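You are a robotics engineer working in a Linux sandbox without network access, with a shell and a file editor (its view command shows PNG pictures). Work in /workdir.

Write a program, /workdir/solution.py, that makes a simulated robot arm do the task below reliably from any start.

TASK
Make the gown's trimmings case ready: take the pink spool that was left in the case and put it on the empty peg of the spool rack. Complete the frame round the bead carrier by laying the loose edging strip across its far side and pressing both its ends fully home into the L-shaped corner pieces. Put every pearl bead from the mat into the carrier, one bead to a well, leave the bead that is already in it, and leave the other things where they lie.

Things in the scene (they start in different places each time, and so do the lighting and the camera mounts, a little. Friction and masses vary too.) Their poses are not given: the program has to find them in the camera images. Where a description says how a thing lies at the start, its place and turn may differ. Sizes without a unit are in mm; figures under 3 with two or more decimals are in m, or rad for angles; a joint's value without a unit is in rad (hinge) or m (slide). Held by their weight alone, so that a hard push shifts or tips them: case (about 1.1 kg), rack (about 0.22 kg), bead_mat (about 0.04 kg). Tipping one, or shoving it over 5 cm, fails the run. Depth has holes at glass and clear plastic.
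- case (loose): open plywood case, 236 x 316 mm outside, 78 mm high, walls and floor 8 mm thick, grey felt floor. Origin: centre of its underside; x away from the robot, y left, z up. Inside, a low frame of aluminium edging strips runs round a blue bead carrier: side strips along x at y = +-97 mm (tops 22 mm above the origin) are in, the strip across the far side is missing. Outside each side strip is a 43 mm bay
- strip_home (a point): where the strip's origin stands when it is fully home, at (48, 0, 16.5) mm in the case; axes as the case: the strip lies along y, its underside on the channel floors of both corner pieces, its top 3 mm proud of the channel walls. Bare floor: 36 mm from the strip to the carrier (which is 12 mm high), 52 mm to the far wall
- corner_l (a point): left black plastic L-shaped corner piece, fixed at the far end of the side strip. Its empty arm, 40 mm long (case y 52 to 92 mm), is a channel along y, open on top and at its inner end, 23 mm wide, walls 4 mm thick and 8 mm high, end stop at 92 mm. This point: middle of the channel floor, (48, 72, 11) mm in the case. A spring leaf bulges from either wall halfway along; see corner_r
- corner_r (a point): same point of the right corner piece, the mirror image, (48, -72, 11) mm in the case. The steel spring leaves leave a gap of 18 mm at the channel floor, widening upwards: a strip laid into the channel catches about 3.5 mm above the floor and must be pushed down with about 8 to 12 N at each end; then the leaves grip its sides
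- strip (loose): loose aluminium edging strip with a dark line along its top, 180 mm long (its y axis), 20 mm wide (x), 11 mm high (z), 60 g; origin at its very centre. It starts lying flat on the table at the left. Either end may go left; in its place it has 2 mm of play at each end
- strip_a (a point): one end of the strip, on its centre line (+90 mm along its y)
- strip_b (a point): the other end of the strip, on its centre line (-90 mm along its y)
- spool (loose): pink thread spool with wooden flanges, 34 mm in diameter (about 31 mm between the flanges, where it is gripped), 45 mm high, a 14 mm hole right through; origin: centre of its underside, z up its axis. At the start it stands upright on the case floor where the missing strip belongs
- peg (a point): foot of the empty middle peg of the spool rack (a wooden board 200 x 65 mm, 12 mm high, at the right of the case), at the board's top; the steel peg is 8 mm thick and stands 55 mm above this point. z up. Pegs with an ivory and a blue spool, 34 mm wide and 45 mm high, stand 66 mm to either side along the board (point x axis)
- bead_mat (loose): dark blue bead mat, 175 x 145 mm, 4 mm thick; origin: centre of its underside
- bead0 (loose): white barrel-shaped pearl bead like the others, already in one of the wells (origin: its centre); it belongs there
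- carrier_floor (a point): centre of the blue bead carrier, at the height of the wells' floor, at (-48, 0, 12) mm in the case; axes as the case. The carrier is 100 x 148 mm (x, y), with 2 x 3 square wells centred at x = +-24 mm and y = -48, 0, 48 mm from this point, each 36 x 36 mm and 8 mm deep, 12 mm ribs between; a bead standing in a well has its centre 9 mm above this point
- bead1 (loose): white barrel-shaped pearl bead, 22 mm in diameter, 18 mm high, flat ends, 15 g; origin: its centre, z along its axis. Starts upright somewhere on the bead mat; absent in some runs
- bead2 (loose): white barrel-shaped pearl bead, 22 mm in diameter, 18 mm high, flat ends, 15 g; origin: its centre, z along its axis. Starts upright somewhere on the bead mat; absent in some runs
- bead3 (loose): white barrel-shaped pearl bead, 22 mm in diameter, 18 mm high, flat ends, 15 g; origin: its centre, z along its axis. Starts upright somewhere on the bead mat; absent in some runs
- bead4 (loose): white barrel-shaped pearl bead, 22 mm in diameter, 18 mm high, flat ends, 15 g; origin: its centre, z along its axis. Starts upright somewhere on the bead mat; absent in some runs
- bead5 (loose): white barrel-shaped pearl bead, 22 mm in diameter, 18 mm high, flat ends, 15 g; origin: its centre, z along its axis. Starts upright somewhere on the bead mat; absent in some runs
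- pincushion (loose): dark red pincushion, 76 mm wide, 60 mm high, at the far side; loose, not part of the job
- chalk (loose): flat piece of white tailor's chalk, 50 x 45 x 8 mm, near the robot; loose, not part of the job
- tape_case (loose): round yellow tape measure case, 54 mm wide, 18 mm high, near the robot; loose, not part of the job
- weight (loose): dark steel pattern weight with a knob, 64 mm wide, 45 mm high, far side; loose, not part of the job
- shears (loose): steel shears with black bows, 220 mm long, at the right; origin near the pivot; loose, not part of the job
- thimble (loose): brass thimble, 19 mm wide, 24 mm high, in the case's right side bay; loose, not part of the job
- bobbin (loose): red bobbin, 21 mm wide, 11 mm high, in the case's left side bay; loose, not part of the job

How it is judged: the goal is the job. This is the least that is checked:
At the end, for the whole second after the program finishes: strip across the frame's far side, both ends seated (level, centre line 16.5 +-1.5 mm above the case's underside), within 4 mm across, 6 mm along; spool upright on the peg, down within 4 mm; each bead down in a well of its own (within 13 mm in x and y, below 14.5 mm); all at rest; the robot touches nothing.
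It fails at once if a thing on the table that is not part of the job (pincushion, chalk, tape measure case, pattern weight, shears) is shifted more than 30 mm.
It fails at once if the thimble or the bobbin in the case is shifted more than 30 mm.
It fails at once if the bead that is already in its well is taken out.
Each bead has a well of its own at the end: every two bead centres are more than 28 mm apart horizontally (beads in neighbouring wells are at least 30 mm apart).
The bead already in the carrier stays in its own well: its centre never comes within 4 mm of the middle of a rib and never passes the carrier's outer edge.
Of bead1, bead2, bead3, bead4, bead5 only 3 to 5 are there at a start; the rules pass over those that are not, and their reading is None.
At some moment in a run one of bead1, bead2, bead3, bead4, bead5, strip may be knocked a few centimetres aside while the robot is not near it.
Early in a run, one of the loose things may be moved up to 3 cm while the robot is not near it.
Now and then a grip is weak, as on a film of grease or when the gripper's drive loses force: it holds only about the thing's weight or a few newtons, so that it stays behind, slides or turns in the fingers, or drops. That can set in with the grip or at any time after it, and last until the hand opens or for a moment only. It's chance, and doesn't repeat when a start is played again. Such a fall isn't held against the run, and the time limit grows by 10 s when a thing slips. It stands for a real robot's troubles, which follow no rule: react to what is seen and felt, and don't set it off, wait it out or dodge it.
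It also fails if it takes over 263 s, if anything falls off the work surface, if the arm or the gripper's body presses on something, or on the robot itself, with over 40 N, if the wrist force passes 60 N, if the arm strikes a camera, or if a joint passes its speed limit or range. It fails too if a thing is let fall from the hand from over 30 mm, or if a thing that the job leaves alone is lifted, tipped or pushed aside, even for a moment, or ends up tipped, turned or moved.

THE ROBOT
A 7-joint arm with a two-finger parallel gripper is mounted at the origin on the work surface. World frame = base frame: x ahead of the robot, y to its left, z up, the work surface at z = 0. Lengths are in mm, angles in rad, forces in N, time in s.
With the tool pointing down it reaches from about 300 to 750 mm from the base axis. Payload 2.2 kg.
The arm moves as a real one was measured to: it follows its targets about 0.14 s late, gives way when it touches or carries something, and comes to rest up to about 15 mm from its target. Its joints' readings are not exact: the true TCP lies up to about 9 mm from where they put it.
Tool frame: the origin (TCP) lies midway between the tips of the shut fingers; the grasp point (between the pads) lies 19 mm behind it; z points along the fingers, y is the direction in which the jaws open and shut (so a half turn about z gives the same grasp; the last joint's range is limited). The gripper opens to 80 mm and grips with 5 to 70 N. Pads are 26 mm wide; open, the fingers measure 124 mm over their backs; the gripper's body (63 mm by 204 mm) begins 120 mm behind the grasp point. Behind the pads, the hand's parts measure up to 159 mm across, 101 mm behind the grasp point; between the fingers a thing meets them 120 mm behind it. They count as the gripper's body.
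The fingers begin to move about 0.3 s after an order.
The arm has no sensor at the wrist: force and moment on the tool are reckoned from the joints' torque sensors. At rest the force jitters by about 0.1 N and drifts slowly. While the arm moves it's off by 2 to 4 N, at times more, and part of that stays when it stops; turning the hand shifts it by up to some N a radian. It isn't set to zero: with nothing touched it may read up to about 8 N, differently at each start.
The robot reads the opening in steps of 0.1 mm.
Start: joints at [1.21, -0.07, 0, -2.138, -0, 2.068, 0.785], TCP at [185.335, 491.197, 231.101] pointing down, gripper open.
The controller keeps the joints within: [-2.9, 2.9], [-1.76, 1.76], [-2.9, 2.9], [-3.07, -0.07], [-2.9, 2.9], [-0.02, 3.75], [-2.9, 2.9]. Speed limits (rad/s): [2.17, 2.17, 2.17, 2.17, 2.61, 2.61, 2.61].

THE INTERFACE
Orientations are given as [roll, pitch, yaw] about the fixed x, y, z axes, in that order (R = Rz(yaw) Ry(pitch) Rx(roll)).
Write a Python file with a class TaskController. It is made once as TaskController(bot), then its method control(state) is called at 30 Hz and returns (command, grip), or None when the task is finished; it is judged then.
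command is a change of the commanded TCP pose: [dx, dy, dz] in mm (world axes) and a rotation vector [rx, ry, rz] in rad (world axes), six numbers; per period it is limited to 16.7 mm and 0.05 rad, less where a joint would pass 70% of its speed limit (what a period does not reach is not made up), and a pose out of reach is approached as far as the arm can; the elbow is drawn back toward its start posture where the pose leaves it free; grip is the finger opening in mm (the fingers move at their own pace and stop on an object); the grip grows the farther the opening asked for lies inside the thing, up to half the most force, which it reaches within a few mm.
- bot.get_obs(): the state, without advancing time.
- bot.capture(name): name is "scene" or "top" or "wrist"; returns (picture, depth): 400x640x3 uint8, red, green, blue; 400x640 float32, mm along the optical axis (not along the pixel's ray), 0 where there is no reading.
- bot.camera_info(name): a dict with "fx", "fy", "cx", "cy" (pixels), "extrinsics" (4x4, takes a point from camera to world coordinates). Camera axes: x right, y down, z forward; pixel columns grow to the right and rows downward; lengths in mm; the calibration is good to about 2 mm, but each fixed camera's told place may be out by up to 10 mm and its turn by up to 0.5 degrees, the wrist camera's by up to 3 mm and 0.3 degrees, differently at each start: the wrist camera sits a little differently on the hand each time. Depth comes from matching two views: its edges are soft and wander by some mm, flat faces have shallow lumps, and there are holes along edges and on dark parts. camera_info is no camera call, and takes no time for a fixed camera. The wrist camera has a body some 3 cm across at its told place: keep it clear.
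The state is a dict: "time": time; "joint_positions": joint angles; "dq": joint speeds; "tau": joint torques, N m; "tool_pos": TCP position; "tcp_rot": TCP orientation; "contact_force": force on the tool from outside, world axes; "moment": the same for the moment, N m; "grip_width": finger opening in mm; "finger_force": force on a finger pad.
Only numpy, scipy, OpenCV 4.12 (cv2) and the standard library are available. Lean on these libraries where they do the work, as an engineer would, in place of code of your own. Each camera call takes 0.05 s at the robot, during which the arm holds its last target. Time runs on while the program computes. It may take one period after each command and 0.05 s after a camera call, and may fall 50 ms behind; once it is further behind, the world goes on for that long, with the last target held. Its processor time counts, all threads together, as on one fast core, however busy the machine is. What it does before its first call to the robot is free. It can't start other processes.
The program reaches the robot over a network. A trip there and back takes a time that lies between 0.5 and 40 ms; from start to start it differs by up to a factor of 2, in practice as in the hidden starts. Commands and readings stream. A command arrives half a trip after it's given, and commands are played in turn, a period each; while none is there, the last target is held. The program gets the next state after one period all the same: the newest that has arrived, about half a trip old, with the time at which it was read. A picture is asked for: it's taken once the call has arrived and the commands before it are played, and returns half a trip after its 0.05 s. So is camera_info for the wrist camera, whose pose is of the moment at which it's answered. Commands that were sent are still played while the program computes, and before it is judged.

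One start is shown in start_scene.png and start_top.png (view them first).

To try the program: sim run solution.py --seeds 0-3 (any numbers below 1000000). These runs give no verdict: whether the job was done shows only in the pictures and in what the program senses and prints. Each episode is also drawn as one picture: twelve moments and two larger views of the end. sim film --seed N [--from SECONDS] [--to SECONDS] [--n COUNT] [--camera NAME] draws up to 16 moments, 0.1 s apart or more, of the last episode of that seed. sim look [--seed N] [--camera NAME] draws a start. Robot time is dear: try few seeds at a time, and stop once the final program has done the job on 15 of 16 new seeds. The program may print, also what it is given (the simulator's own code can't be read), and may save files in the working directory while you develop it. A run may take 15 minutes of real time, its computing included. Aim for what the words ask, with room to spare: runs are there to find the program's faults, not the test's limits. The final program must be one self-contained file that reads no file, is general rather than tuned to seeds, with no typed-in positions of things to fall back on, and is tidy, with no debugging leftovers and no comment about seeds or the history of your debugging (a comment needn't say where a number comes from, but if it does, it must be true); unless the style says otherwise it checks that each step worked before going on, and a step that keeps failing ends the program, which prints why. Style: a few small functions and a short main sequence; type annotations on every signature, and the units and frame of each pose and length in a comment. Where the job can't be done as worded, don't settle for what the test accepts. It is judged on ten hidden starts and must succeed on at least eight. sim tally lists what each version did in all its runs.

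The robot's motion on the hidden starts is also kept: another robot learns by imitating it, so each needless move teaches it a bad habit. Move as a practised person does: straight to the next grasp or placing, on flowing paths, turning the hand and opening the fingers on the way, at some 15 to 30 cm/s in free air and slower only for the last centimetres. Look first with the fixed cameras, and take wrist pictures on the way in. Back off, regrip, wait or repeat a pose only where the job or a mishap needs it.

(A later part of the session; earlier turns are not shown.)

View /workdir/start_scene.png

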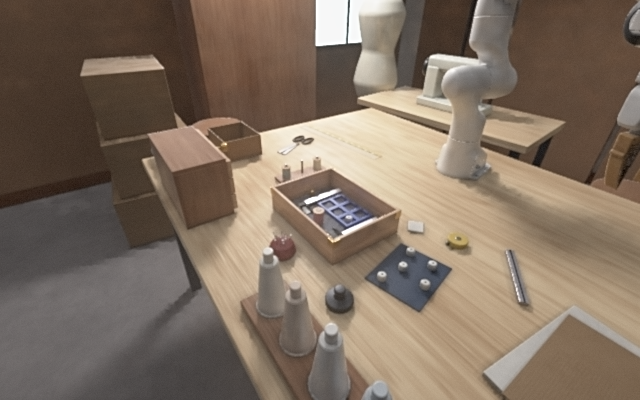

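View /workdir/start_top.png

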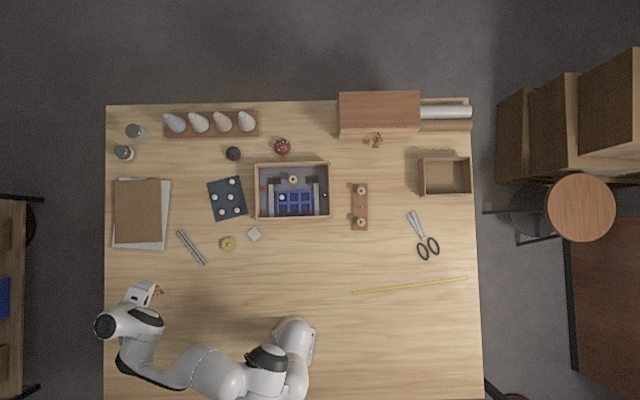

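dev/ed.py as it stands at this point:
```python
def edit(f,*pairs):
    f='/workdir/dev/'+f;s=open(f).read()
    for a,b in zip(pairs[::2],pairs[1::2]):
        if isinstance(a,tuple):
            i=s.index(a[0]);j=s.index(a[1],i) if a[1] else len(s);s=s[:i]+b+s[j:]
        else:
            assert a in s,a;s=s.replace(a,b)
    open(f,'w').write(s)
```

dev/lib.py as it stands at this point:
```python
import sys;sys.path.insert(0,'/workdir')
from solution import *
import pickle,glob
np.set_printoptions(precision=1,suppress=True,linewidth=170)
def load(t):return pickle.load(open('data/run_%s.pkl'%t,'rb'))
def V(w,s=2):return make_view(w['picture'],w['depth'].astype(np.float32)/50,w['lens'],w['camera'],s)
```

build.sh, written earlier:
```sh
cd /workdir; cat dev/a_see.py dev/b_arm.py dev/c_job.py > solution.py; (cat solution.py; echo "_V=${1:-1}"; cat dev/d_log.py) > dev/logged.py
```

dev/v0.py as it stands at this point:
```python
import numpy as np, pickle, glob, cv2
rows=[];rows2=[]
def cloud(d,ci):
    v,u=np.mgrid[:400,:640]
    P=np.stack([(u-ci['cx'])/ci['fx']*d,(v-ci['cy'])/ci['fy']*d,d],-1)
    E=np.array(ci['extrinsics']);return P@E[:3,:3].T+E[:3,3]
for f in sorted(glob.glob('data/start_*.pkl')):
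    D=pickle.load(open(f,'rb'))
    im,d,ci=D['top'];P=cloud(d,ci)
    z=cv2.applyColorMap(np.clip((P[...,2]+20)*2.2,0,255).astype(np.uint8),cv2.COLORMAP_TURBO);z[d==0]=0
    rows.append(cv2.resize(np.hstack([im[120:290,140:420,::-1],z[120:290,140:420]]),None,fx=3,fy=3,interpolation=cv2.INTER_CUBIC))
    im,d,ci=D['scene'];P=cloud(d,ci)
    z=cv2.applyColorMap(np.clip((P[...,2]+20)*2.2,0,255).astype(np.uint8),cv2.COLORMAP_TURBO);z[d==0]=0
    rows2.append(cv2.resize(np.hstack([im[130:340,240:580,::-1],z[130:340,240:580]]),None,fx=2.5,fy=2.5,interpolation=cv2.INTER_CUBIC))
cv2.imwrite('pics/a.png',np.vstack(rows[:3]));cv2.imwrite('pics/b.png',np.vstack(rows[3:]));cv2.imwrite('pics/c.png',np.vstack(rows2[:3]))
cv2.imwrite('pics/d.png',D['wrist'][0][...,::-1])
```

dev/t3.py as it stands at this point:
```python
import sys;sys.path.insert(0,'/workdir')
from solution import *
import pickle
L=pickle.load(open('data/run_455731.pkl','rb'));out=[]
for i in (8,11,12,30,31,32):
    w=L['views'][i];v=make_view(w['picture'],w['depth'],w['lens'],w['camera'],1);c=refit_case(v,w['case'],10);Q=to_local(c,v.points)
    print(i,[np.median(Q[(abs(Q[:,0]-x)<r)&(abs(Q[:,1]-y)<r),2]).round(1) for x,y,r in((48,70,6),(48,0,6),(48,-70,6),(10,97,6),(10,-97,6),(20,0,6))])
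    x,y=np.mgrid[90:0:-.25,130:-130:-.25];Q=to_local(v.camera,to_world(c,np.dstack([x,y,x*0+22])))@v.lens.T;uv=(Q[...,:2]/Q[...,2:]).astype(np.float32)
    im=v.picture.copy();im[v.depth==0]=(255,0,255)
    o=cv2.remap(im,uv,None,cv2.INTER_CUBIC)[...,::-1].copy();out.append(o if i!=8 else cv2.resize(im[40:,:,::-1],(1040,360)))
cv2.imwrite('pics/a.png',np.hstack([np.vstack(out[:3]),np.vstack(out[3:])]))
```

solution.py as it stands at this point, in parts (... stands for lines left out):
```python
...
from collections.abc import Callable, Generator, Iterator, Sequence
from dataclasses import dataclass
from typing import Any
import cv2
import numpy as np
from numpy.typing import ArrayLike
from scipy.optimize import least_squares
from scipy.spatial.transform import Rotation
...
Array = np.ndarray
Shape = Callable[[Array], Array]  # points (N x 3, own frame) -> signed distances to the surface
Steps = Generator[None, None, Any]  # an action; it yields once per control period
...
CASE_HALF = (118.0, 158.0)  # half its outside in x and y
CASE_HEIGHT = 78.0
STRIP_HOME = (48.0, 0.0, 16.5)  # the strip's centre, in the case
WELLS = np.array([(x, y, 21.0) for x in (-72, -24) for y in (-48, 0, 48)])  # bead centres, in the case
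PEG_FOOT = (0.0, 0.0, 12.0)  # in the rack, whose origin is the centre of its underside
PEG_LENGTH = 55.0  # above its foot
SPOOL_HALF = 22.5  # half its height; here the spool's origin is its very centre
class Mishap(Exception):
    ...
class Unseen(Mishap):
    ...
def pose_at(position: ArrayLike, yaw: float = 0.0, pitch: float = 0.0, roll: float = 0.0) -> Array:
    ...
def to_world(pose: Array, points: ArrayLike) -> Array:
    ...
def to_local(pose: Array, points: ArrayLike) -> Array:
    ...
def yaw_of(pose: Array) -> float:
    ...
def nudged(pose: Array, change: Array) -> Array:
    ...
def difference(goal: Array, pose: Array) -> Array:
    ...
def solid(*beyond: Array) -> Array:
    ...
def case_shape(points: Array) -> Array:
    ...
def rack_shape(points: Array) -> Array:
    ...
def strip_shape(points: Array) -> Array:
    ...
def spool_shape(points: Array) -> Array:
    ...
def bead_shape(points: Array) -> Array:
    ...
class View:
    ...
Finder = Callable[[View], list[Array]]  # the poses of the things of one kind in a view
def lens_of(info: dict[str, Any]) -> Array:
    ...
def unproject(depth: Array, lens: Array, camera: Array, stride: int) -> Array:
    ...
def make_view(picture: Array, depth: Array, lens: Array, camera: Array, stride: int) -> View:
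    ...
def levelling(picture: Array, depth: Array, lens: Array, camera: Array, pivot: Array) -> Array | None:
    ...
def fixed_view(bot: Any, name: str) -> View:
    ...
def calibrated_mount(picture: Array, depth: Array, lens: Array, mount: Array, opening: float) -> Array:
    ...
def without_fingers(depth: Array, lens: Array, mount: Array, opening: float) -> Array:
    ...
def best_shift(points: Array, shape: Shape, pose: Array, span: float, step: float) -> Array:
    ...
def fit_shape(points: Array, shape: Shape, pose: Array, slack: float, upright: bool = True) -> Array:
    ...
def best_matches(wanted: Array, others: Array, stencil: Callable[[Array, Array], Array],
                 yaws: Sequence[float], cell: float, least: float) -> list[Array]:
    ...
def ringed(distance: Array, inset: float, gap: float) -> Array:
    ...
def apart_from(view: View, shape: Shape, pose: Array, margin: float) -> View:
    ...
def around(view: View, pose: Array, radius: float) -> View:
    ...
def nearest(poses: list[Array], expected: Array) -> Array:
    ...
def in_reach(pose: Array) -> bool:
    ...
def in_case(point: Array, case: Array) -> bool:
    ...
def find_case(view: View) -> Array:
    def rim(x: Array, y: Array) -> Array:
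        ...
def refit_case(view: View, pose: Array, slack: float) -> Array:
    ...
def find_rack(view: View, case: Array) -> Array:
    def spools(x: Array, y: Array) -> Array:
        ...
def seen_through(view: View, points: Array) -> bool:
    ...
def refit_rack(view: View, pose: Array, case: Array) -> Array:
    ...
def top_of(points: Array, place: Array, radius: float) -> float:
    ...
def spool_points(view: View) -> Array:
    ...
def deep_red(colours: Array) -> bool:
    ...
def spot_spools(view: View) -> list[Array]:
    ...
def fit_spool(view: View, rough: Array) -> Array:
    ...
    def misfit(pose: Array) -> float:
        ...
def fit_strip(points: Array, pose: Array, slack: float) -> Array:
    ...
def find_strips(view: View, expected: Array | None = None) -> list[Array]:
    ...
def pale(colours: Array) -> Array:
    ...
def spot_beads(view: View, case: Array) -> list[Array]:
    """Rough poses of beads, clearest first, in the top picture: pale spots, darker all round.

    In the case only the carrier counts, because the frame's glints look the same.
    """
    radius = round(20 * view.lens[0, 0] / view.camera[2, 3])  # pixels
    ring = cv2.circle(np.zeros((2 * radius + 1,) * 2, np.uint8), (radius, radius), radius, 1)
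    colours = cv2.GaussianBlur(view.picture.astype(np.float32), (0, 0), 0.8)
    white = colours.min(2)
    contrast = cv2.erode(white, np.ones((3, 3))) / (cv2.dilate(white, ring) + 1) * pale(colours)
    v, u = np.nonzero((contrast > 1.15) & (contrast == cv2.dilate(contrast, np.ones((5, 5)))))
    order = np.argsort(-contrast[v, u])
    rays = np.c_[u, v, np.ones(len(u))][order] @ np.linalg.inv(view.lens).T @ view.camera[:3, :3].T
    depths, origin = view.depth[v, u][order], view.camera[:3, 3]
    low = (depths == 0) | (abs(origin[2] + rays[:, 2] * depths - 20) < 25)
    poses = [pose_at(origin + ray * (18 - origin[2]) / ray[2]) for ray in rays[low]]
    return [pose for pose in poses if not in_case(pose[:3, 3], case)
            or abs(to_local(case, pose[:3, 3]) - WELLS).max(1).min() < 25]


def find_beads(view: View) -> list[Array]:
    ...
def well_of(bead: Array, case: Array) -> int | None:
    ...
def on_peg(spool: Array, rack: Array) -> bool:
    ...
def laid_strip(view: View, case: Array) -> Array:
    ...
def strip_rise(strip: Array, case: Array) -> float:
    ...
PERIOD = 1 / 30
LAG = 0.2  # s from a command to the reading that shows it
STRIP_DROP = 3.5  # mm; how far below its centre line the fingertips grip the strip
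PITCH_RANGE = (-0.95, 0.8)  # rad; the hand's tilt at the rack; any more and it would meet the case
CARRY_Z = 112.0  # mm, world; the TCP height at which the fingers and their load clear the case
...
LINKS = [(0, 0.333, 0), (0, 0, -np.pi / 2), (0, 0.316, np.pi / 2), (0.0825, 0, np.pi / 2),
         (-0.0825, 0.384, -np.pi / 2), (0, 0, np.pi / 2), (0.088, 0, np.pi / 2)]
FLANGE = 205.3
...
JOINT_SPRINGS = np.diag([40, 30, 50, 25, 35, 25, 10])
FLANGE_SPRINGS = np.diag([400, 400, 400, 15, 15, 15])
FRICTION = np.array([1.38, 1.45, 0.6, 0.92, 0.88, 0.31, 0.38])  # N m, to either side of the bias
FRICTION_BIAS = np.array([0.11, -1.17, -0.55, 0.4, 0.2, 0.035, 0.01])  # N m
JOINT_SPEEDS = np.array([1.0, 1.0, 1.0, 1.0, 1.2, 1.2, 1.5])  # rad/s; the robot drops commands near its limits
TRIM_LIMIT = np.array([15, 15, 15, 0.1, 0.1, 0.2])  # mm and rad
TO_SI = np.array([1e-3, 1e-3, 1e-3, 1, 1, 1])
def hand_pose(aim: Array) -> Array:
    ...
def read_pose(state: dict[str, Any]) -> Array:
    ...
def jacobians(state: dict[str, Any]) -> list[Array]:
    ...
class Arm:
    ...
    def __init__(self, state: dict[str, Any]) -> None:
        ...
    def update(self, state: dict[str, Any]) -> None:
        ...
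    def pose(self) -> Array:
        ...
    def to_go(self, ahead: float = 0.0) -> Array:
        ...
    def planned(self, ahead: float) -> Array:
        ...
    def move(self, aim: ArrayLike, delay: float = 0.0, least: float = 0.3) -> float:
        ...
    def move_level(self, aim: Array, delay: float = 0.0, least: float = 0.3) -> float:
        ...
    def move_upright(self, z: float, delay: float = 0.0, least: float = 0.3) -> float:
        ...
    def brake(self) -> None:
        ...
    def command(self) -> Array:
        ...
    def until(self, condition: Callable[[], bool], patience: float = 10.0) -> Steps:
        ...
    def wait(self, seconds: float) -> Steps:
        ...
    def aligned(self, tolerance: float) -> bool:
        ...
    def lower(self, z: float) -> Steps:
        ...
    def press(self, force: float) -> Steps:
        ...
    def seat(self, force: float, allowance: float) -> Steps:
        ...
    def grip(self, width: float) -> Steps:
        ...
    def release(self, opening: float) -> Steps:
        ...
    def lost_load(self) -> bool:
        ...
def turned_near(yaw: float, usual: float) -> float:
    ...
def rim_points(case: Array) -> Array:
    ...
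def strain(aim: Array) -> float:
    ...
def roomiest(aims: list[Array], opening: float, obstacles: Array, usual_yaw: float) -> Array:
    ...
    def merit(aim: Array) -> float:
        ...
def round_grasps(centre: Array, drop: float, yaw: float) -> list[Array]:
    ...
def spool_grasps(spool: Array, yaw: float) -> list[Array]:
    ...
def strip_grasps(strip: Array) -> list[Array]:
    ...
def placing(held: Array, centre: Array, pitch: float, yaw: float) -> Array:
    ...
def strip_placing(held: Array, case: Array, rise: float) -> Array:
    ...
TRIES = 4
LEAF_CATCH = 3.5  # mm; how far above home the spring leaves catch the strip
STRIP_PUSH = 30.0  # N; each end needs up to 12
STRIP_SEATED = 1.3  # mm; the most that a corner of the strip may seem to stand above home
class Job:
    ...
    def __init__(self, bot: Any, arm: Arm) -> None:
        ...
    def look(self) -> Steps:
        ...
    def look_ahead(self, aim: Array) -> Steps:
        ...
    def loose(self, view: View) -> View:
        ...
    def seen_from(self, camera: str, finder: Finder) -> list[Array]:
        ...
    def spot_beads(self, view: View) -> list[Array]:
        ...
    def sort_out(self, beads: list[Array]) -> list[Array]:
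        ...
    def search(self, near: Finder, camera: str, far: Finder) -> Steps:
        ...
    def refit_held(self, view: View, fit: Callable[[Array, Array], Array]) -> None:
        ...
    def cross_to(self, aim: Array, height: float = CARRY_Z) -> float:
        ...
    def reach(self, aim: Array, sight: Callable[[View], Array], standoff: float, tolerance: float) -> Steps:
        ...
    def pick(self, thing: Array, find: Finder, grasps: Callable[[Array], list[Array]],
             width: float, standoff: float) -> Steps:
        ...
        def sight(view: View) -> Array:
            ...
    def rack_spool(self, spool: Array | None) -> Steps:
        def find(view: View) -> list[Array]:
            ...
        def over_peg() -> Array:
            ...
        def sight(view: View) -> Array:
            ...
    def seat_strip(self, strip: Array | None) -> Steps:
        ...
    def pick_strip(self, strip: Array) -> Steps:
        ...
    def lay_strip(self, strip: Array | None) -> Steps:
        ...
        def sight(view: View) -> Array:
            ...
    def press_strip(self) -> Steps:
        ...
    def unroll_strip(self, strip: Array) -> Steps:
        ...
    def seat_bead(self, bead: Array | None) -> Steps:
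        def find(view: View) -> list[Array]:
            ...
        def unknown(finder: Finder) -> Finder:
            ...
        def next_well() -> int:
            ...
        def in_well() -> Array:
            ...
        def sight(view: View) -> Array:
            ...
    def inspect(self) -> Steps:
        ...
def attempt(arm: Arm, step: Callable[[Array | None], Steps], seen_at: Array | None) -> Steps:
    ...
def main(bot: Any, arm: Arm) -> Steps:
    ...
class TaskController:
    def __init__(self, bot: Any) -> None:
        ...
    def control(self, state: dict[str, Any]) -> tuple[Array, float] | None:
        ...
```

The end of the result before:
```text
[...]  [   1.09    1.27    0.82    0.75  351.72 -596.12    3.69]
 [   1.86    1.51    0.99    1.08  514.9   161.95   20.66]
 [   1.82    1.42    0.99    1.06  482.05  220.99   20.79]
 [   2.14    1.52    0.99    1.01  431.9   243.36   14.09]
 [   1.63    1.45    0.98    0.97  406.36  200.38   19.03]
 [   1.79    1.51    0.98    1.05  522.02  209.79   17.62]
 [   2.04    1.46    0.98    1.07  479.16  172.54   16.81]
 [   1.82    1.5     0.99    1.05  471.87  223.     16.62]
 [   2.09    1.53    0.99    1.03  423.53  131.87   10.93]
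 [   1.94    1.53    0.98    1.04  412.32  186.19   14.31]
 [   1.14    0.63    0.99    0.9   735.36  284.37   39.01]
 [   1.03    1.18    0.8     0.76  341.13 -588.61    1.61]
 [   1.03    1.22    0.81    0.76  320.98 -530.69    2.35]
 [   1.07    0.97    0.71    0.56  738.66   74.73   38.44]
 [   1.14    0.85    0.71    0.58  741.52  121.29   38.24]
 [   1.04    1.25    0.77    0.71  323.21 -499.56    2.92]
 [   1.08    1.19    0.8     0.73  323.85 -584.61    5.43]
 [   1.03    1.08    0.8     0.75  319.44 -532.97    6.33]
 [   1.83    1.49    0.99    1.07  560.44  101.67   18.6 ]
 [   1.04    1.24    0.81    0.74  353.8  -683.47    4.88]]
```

```bash
cd /workdir/dev; python3 - <<'E'
from ed import edit
edit('a_see.py',
'''    contrast = cv2.erode(white, np.ones((3, 3))) / (cv2.dilate(white, ring) + 1) * pale(colours)
    v, u = np.nonzero((contrast > 1.15) & (contrast == cv2.dilate(contrast, np.ones((5, 5)))))
''','''    table = np.median(white[::4, ::4][abs(unproject(view.depth, view.lens, view.camera, 4)[..., 2]) < 6])
    contrast = cv2.erode(white, np.ones((3, 3))) / (cv2.dilate(white, ring) + 1) * pale(colours)
    needed = np.where(white > 0.88 * colours.max(2), 1.15, 1.4)  # a tinted spot may be a patch of table
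    v, u = np.nonzero((contrast > needed) & (white > 1.1 * table) & (contrast == cv2.dilate(contrast, np.ones((5, 5)))))
''','pale spots, darker','bright spots, darker')
E
cd ..; sh dev/build.sh 0; cat > dev/t9.py <<'E'
from lib import *
class B:
    def capture(s,n):return D[n][:2]
    def camera_info(s,n):return D[n][2]
ims=[]
for f in sorted(glob.glob('data/start_*')):
    D=pickle.load(open(f,'rb'));j=Job(B(),Arm(D['st']));v=fixed_view(B(),'top');im=cv2.resize(v.picture[...,::-1],None,fx=1.3,fy=1.3)
    print((len(j.filled),len(j.beads)),end=' ')
    for p in [q[:3,3] for q in j.beads+[j.spool]]+[to_world(j.strip,(0,y,0)) for y in(-90,90)]+[to_world(j.rack,(x,0,57)) for x in(-66,66)]:
        u=v.lens@to_local(v.camera,p);cv2.circle(im,tuple((u[:2]/u[2]*1.3).astype(int).tolist()),6,(0,255,0))
    ims.append(im[175:365,210:540])
cv2.imwrite('pics/a.png',np.vstack([np.hstack(ims[i:i+6]) for i in range(0,48,6)]))
E
python3 dev/t9.py; awk 'length>120' solution.py
```

View /workdir/pics/a.png

```text
(1, 3) (1, 3) (1, 4) (1, 3) (1, 5) (1, 3) (1, 5) (1, 4) (1, 4) (1, 4) (1, 3) (1, 4) (1, 5) (1, 3) (1, 4) (1, 3) (1, 4) (1, 4) (1, 5) (1, 5) (1, 3) (1, 5) (1, 5) (1, 4) (1, 4) (1, 5) (1, 4) (1, 4) (1, 3) (1, 4) (1, 4) (1, 5) (1, 3) (1, 5) (1, 4) (1, 5) (1, 3) (1, 5) (1, 5) (1, 5) (1, 5) (1, 3) (1, 3) (1, 4) (1, 3) (1, 4) (1, 5) (1, 5)
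```

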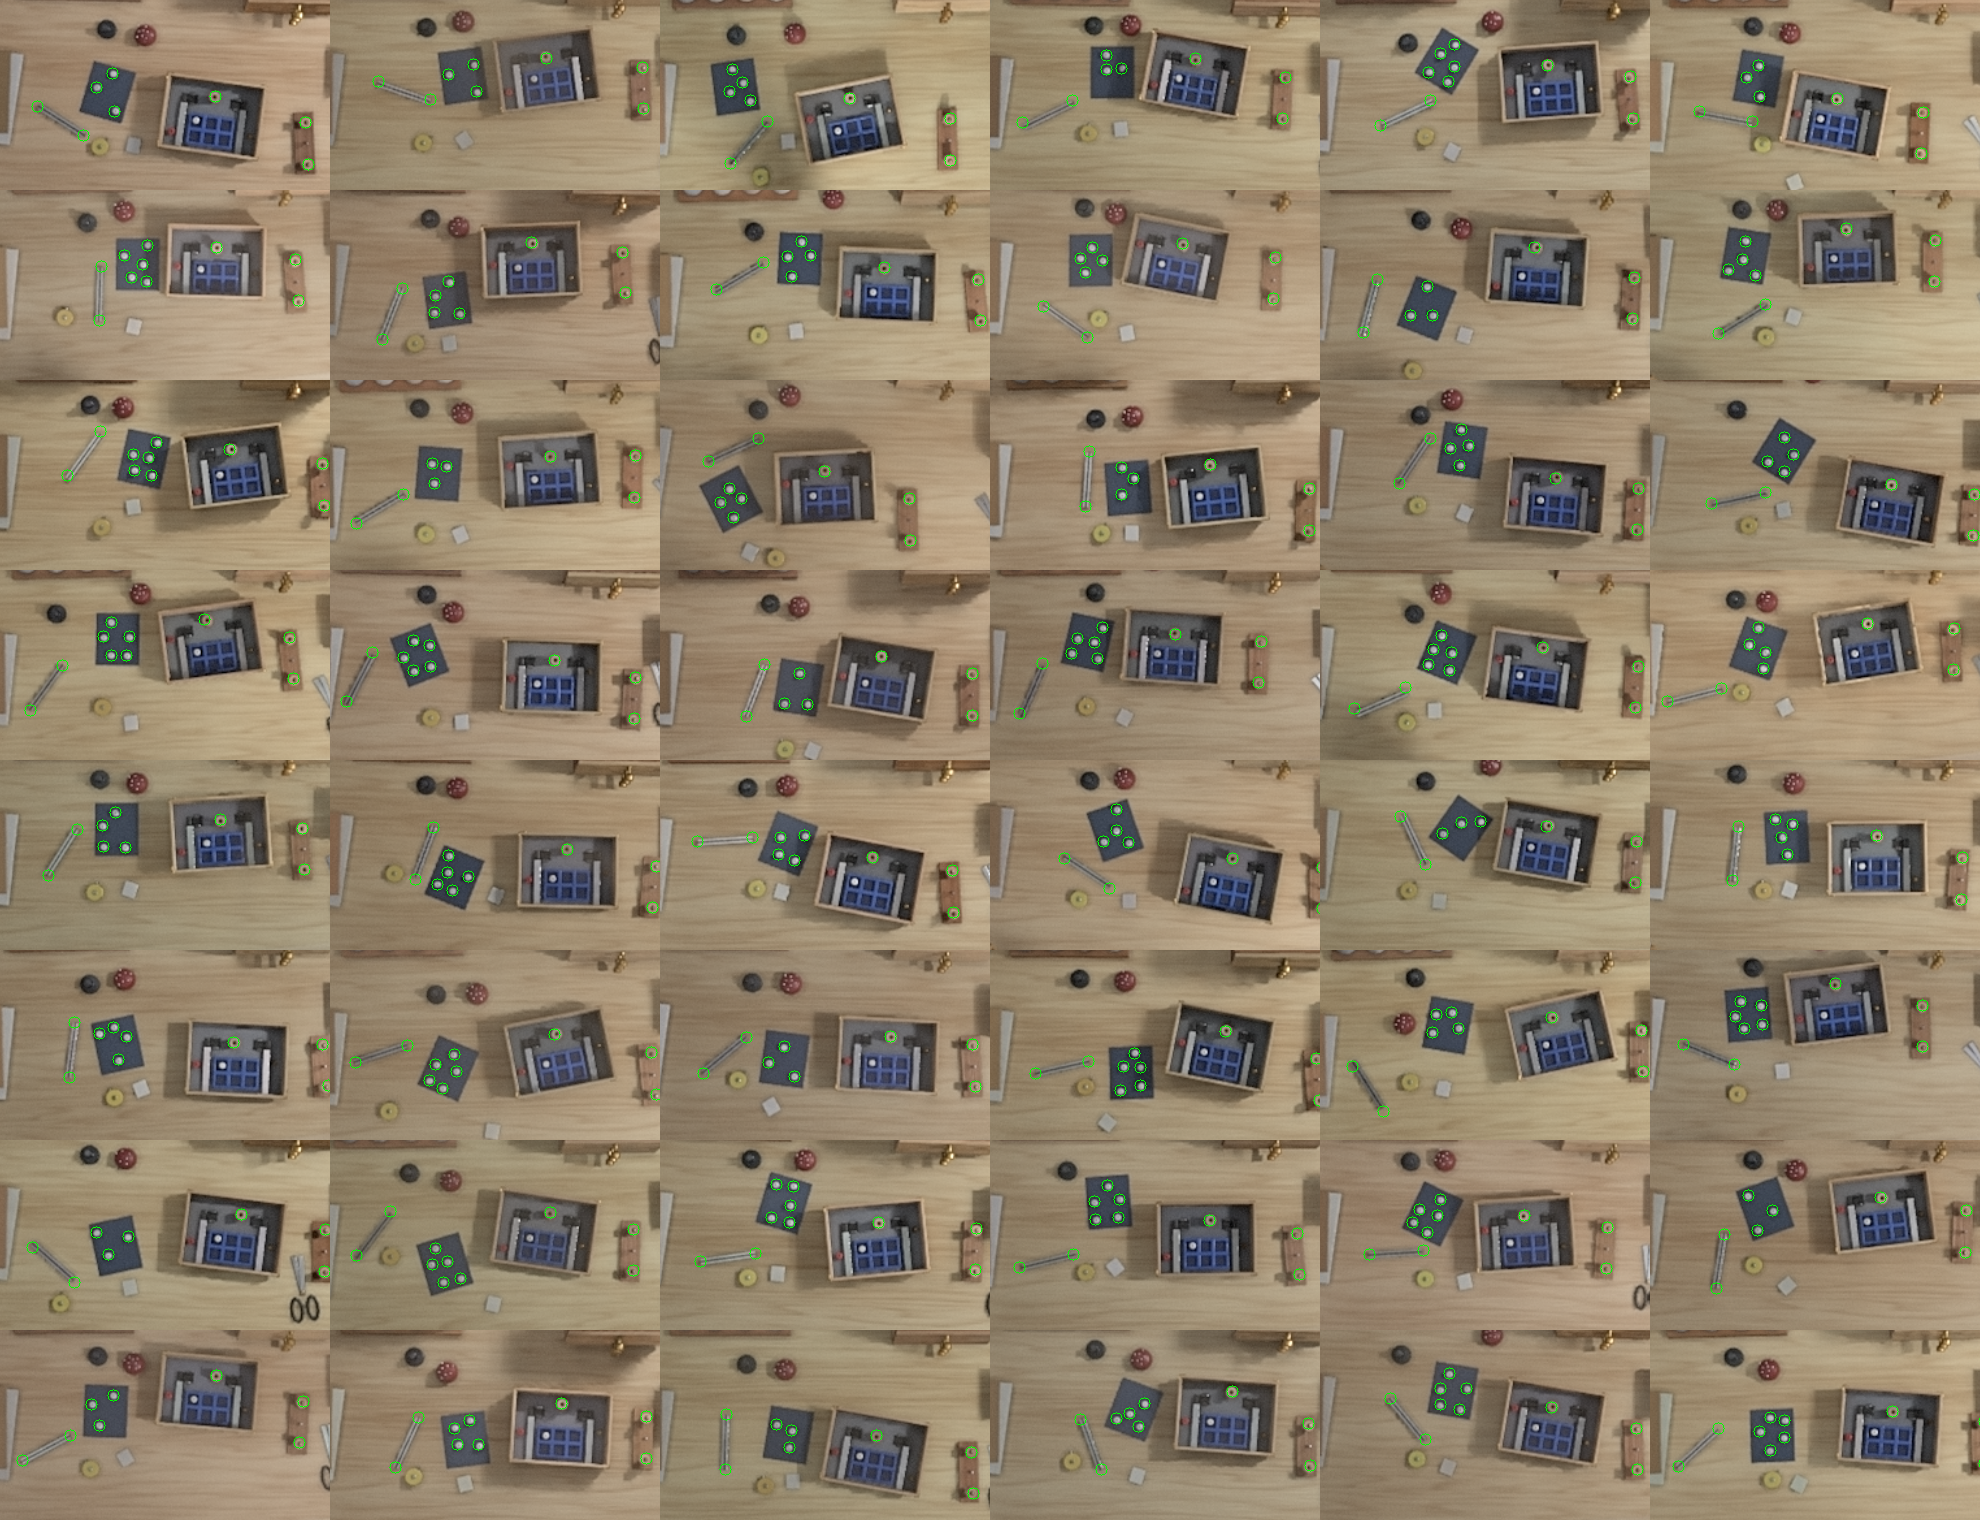

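```bash
cd /workdir; sim run solution.py --seeds 200-207 | grep -v 'printed:\|drawn'
```

```text
seed 200: ran (63.43 s, 0.77 s of it while the program computed)
  peaks (forces smoothed over 0.04 s; joint_speed as a share of its limit): {'wrist_N': 31.99, 'joint_speed': 0.58}
    Done: spool on its peg, strip home, 6 beads in the carrier.
seed 201: ran (63.77 s, 0.9 s of it while the program computed)
  peaks (forces smoothed over 0.04 s; joint_speed as a share of its limit): {'wrist_N': 28.66, 'joint_speed': 0.56}
    Done: spool on its peg, strip home, 6 beads in the carrier.
seed 202: ran (52.05 s, 1.04 s of it while the program computed)
  peaks (forces smoothed over 0.04 s; joint_speed as a share of its limit): {'wrist_N': 31.9, 'joint_speed': 0.58}
    Done: spool on its peg, strip home, 4 beads in the carrier.
seed 203: ran (49.03 s, 1.08 s of it while the program computed)
  peaks (forces smoothed over 0.04 s; joint_speed as a share of its limit): {'wrist_N': 32.16, 'joint_speed': 0.59}
    Done: spool on its peg, strip home, 4 beads in the carrier.
seed 204: ran (47.82 s, 1.12 s of it while the program computed)
  peaks (forces smoothed over 0.04 s; joint_speed as a share of its limit): {'wrist_N': 30.55, 'joint_speed': 0.57}
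    Done: spool on its peg, strip home, 4 beads in the carrier.
seed 205: ran (68.56 s, 0.78 s of it while the program computed)
  peaks (forces smoothed over 0.04 s; joint_speed as a share of its limit): {'wrist_N': 32.54, 'joint_speed': 0.58}
    Done: spool on its peg, strip home, 6 beads in the carrier.
seed 206: ran (62.57 s, 1.2 s of it while the program computed)
  peaks (forces smoothed over 0.04 s; joint_speed as a share of its limit): {'wrist_N': 29.32, 'joint_speed': 0.59}
    7.7 s, rack_spool: it slipped out of the fingers; trying again
    Done: spool on its peg, strip home, 5 beads in the carrier.
seed 207: ran (54.63 s, 1.12 s of it while the program computed)
  peaks (forces smoothed over 0.04 s; joint_speed as a share of its limit): {'wrist_N': 28.3, 'joint_speed': 0.61}
    29.6 s, seat_bead: it slipped out of the fingers; trying again
    Done: spool on its peg, strip home, 4 beads in the carrier.
8 run
```

```bash
cd /workdir; sim run solution.py --seeds 208-215 | grep -v 'printed:\|drawn'; python3 - <<'E'
import cv2,glob,numpy as np
for k,R in enumerate((range(200,208),range(208,216))):
    T=[]
    for s in R:
        im=cv2.imread(glob.glob('pics/film_*_%d.png'%s)[0])
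        a=cv2.resize(im[70:200,90:290],(325,210));b=cv2.resize(im[520:650,990:1190],(325,210))
        T.append(cv2.putText(np.hstack([np.vstack([a,b]),np.vstack([cv2.resize(im[675:1075,40:560],(330,254)),cv2.resize(im[830:990,740:1050],(330,166))])]),str(s),(5,25),0,.9,(0,255,0),2))
    T.append(T[0]*0);cv2.imwrite('pics/end%d.png'%k,np.vstack([np.hstack(T[i:i+3]) for i in(0,3,6)]))
E
```

View /workdir/pics/end0.png

View /workdir/pics/end1.png

```text
seed 208: ran (58.41 s, 0.91 s of it while the program computed)
  peaks (forces smoothed over 0.04 s; joint_speed as a share of its limit): {'wrist_N': 32.34, 'joint_speed': 0.57}
    Done: spool on its peg, strip home, 5 beads in the carrier.
seed 209: ran (64.03 s, 1.02 s of it while the program computed)
  peaks (forces smoothed over 0.04 s; joint_speed as a share of its limit): {'wrist_N': 29.99, 'joint_speed': 0.58}
    Done: spool on its peg, strip home, 6 beads in the carrier.
seed 210: ran (53.08 s, 0.92 s of it while the program computed)
  peaks (forces smoothed over 0.04 s; joint_speed as a share of its limit): {'wrist_N': 26.74, 'joint_speed': 0.59}
    Done: spool on its peg, strip home, 4 beads in the carrier.
seed 211: ran (56.2 s, 1.06 s of it while the program computed)
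  peaks (forces smoothed over 0.04 s; joint_speed as a share of its limit): {'wrist_N': 27.67, 'joint_speed': 0.58}
    Done: spool on its peg, strip home, 5 beads in the carrier.
seed 212: ran (58.12 s, 0.98 s of it while the program computed)
  peaks (forces smoothed over 0.04 s; joint_speed as a share of its limit): {'wrist_N': 32.71, 'joint_speed': 0.57}
    Done: spool on its peg, strip home, 5 beads in the carrier.
seed 213: ran (49.25 s, 1.11 s of it while the program computed)
  peaks (forces smoothed over 0.04 s; joint_speed as a share of its limit): {'wrist_N': 27.92, 'joint_speed': 0.61}
    Done: spool on its peg, strip home, 4 beads in the carrier.
seed 214: ran (51.83 s, 1.02 s of it while the program computed)
  peaks (forces smoothed over 0.04 s; joint_speed as a share of its limit): {'wrist_N': 33.21, 'joint_speed': 0.6}
    Done: spool on its peg, strip home, 4 beads in the carrier.
seed 215: ran (64.08 s, 1.33 s of it while the program computed)
  peaks (forces smoothed over 0.04 s; joint_speed as a share of its limit): {'wrist_N': 30.91, 'joint_speed': 0.57}
    the grip on the strip is too weak or too shallow to press with; gripping again
    Done: spool on its peg, strip home, 5 beads in the carrier.
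8 run
```

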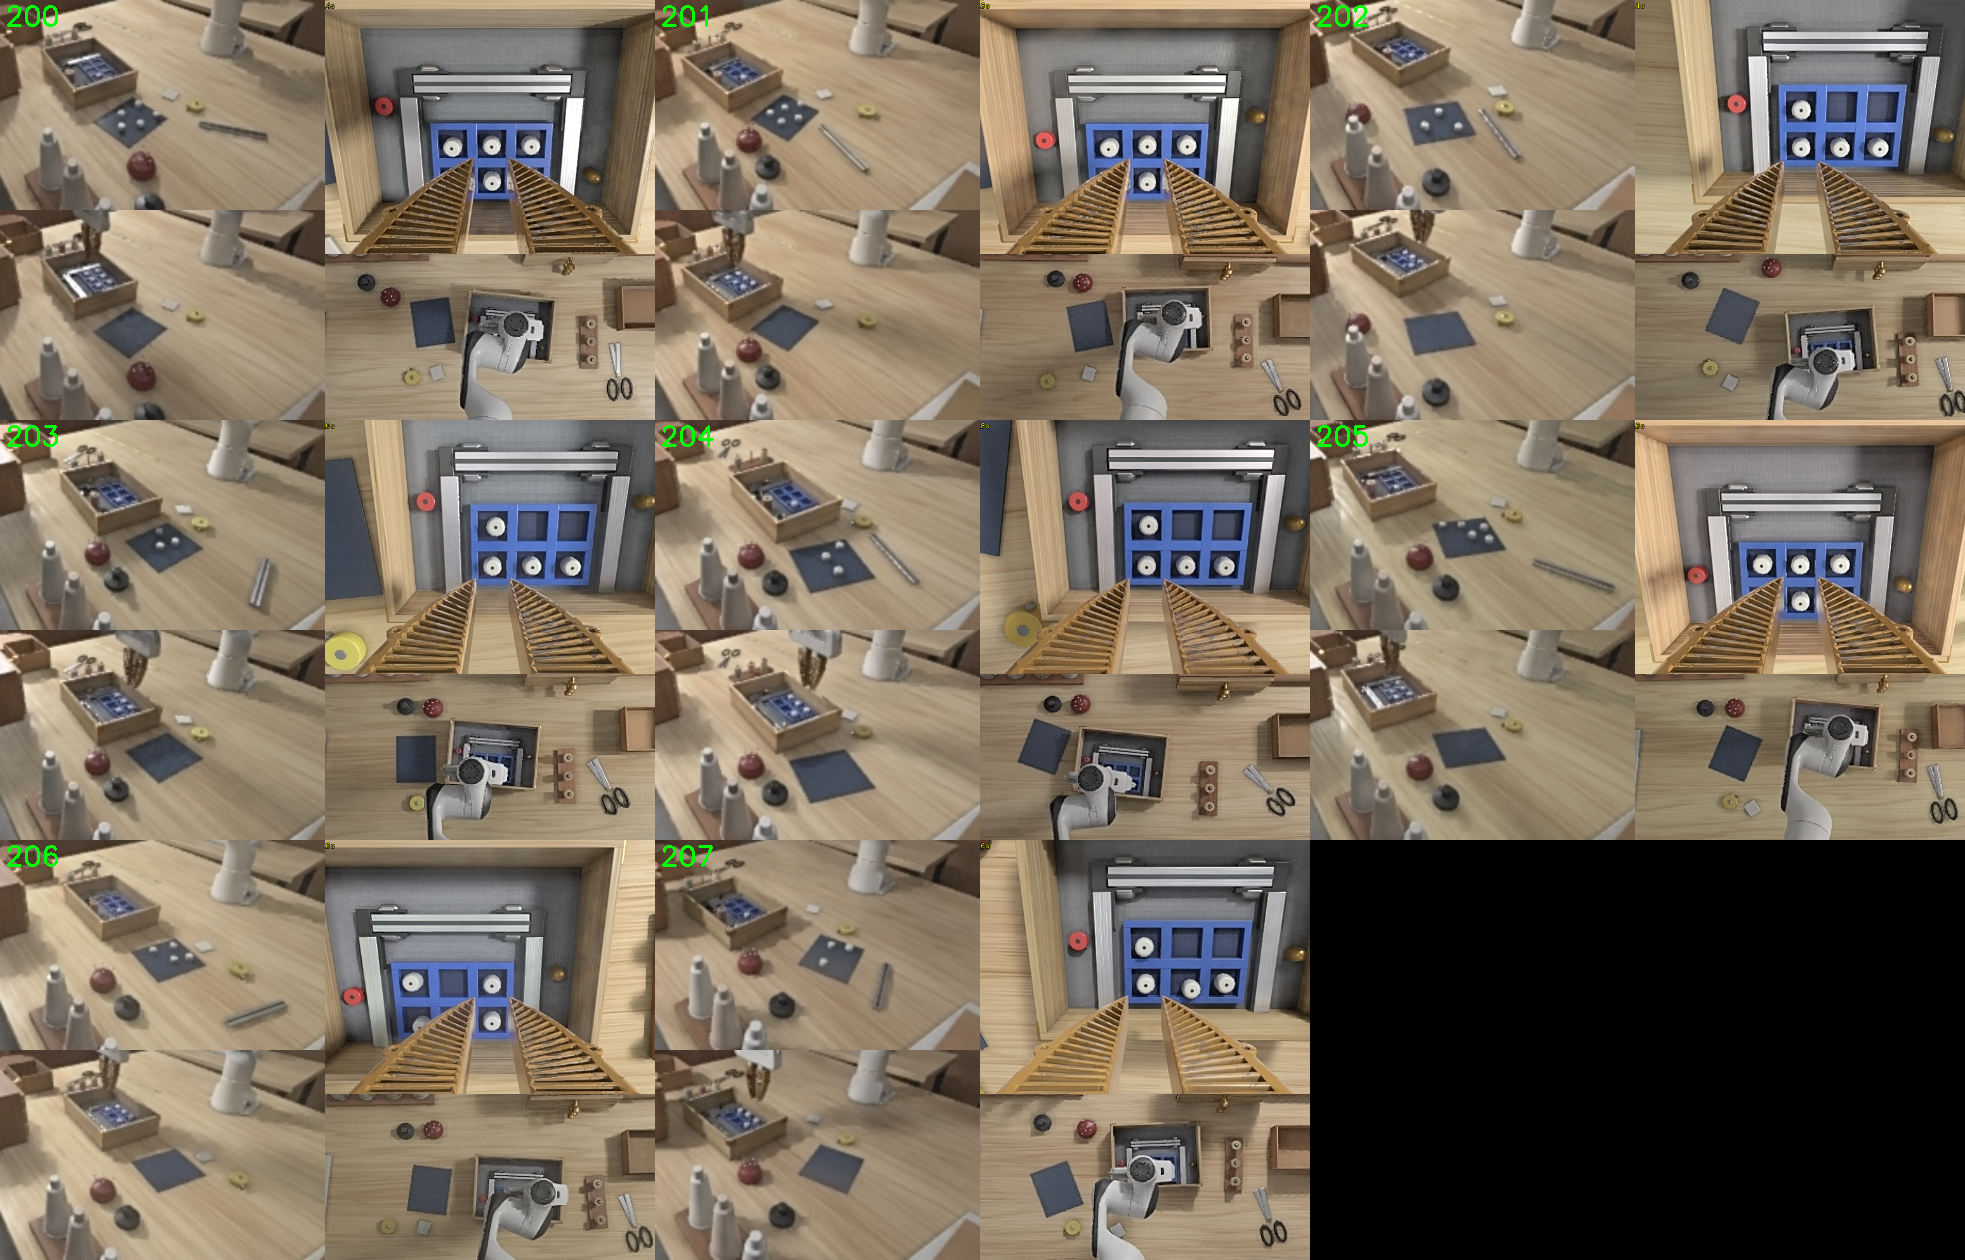

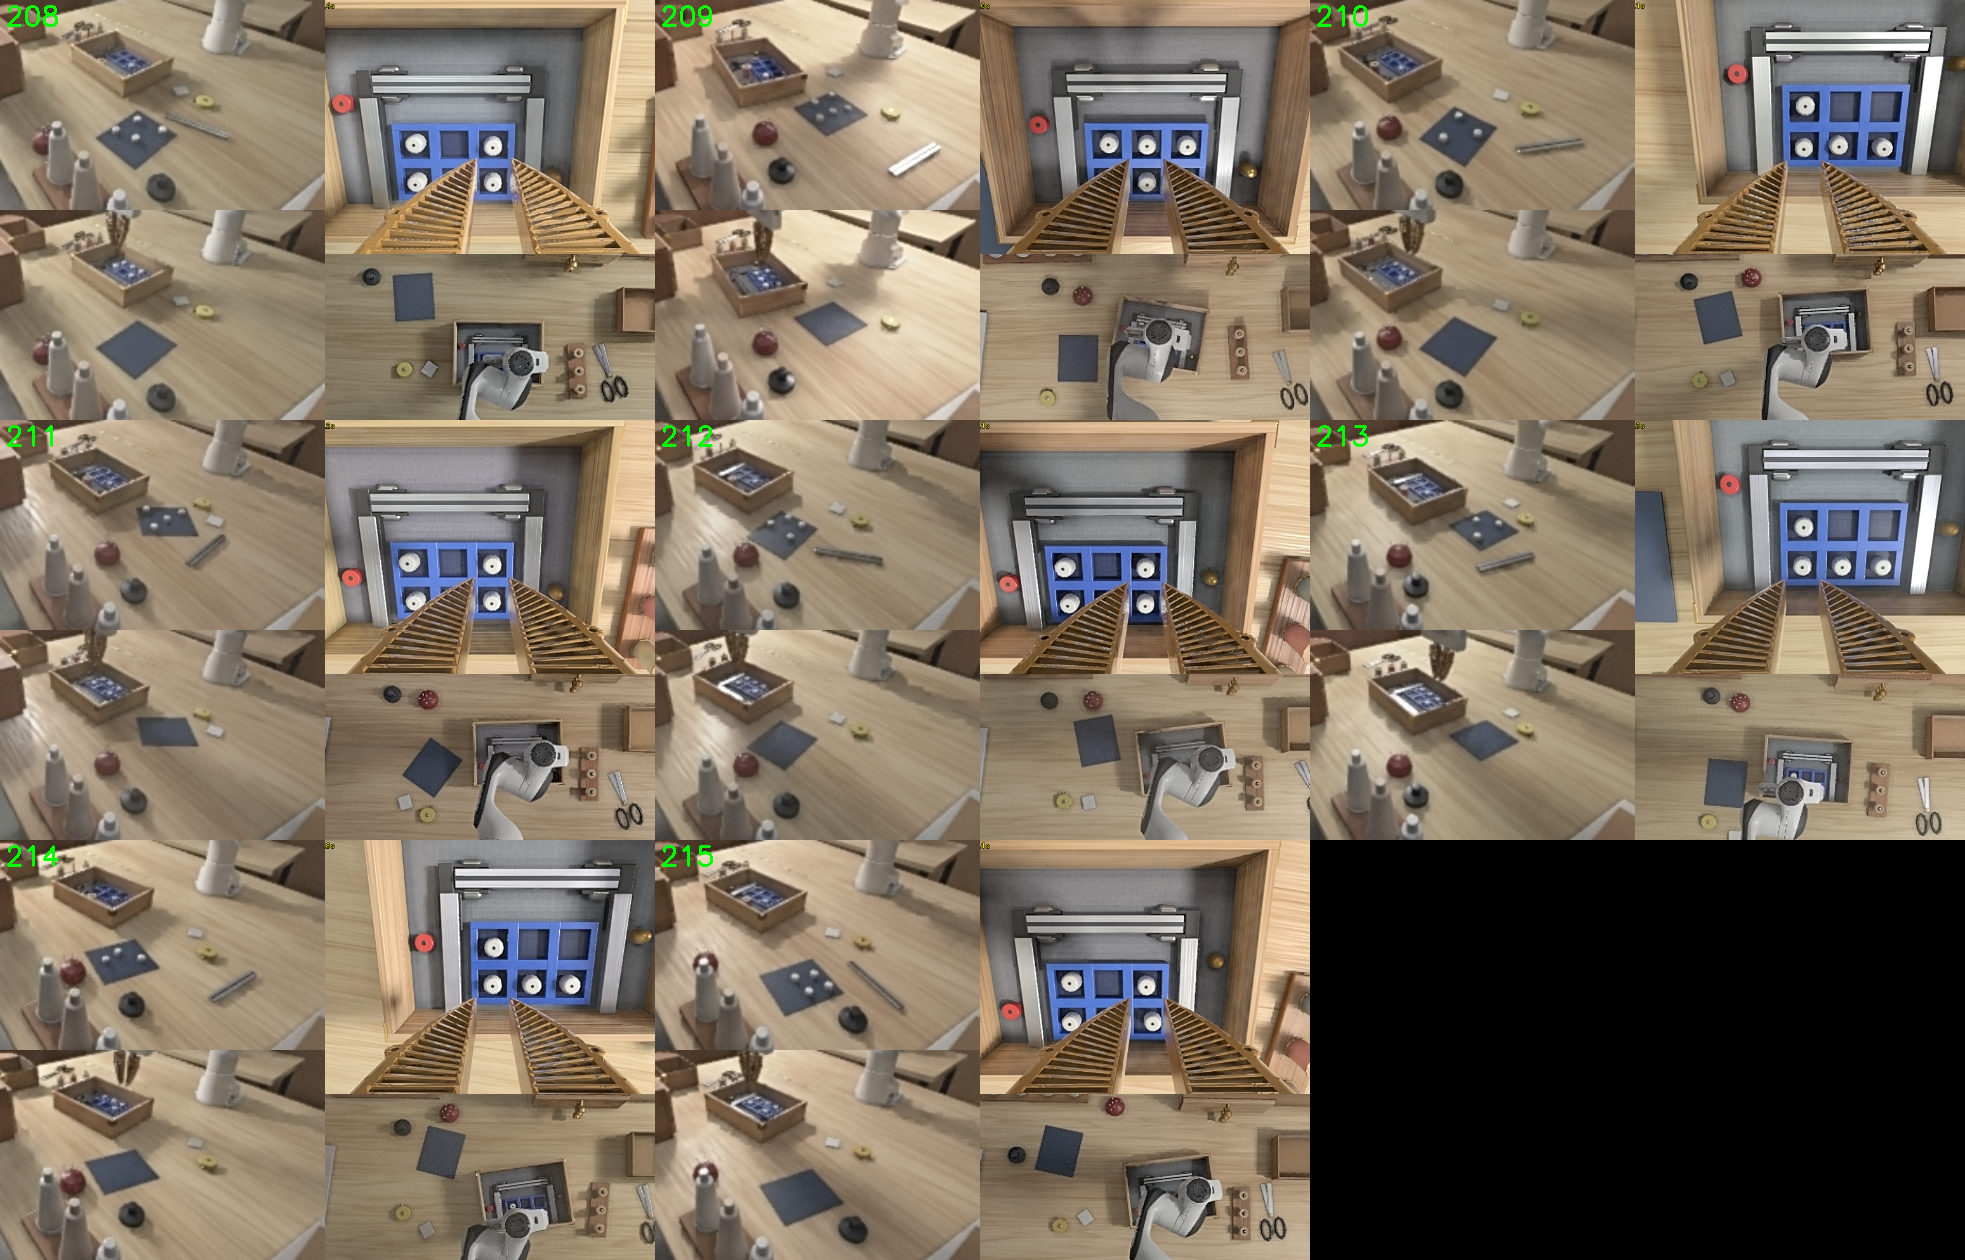

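```bash
cd /workdir; python3 - <<'E'
import ast,re
s=open('solution.py').read();t=ast.parse(s)
F=[n for n in ast.walk(t) if isinstance(n,ast.FunctionDef)]
print('unannotated',[f.name for f in F if f.returns is None or any(a.annotation is None and a.arg!='self' for a in f.args.args)])
print('unused',[n for n in [f.name for f in F]+re.findall(r'^([A-Z_]+) =',s,re.M) if len(re.findall(r'\b%s\b'%n,s))<2])
print(re.findall(r'(?i)seed|debug|pickle|open\(',s),s.count('\n'))
E
sim tally | tail -8
```

```text
unannotated []
unused []
[] 1077
version 11, dev/logged.py: 8 runs, on seeds 6-13; peak wrist force 32 N, highest fall 4 mm, largest shift of a thing to be left alone 0 mm
version 12, dev/rolltest.py: 1 runs, on seeds 9; peak wrist force 31 N, highest fall 0 mm, largest shift of a thing to be left alone 0 mm
version 13, dev/rolltest.py: 1 runs, on seeds 9; peak wrist force 30 N, highest fall 0 mm, largest shift of a thing to be left alone 0 mm
version 14, dev/rolltest.py: 1 runs, on seeds 11; peak wrist force 26 N, highest fall 0 mm, largest shift of a thing to be left alone 0 mm
version 15, dev/droptest.py: 3 runs, on seeds 14-16; peak wrist force 33 N, highest fall 75 mm, largest shift of a thing to be left alone 18 mm
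version 16, solution.py: 8 runs, on seeds 100-107; peak wrist force 33 N, highest fall 0 mm, largest shift of a thing to be left alone 3 mm
version 17, dev/logged.py: 1 runs, on seeds 103; peak wrist force 33 N, highest fall 0 mm, largest shift of a thing to be left alone 0 mm
version 18, solution.py as it stands: 16 runs, on seeds 200-215; peak wrist force 33 N, highest fall 0 mm, largest shift of a thing to be left alone 0 mm
```

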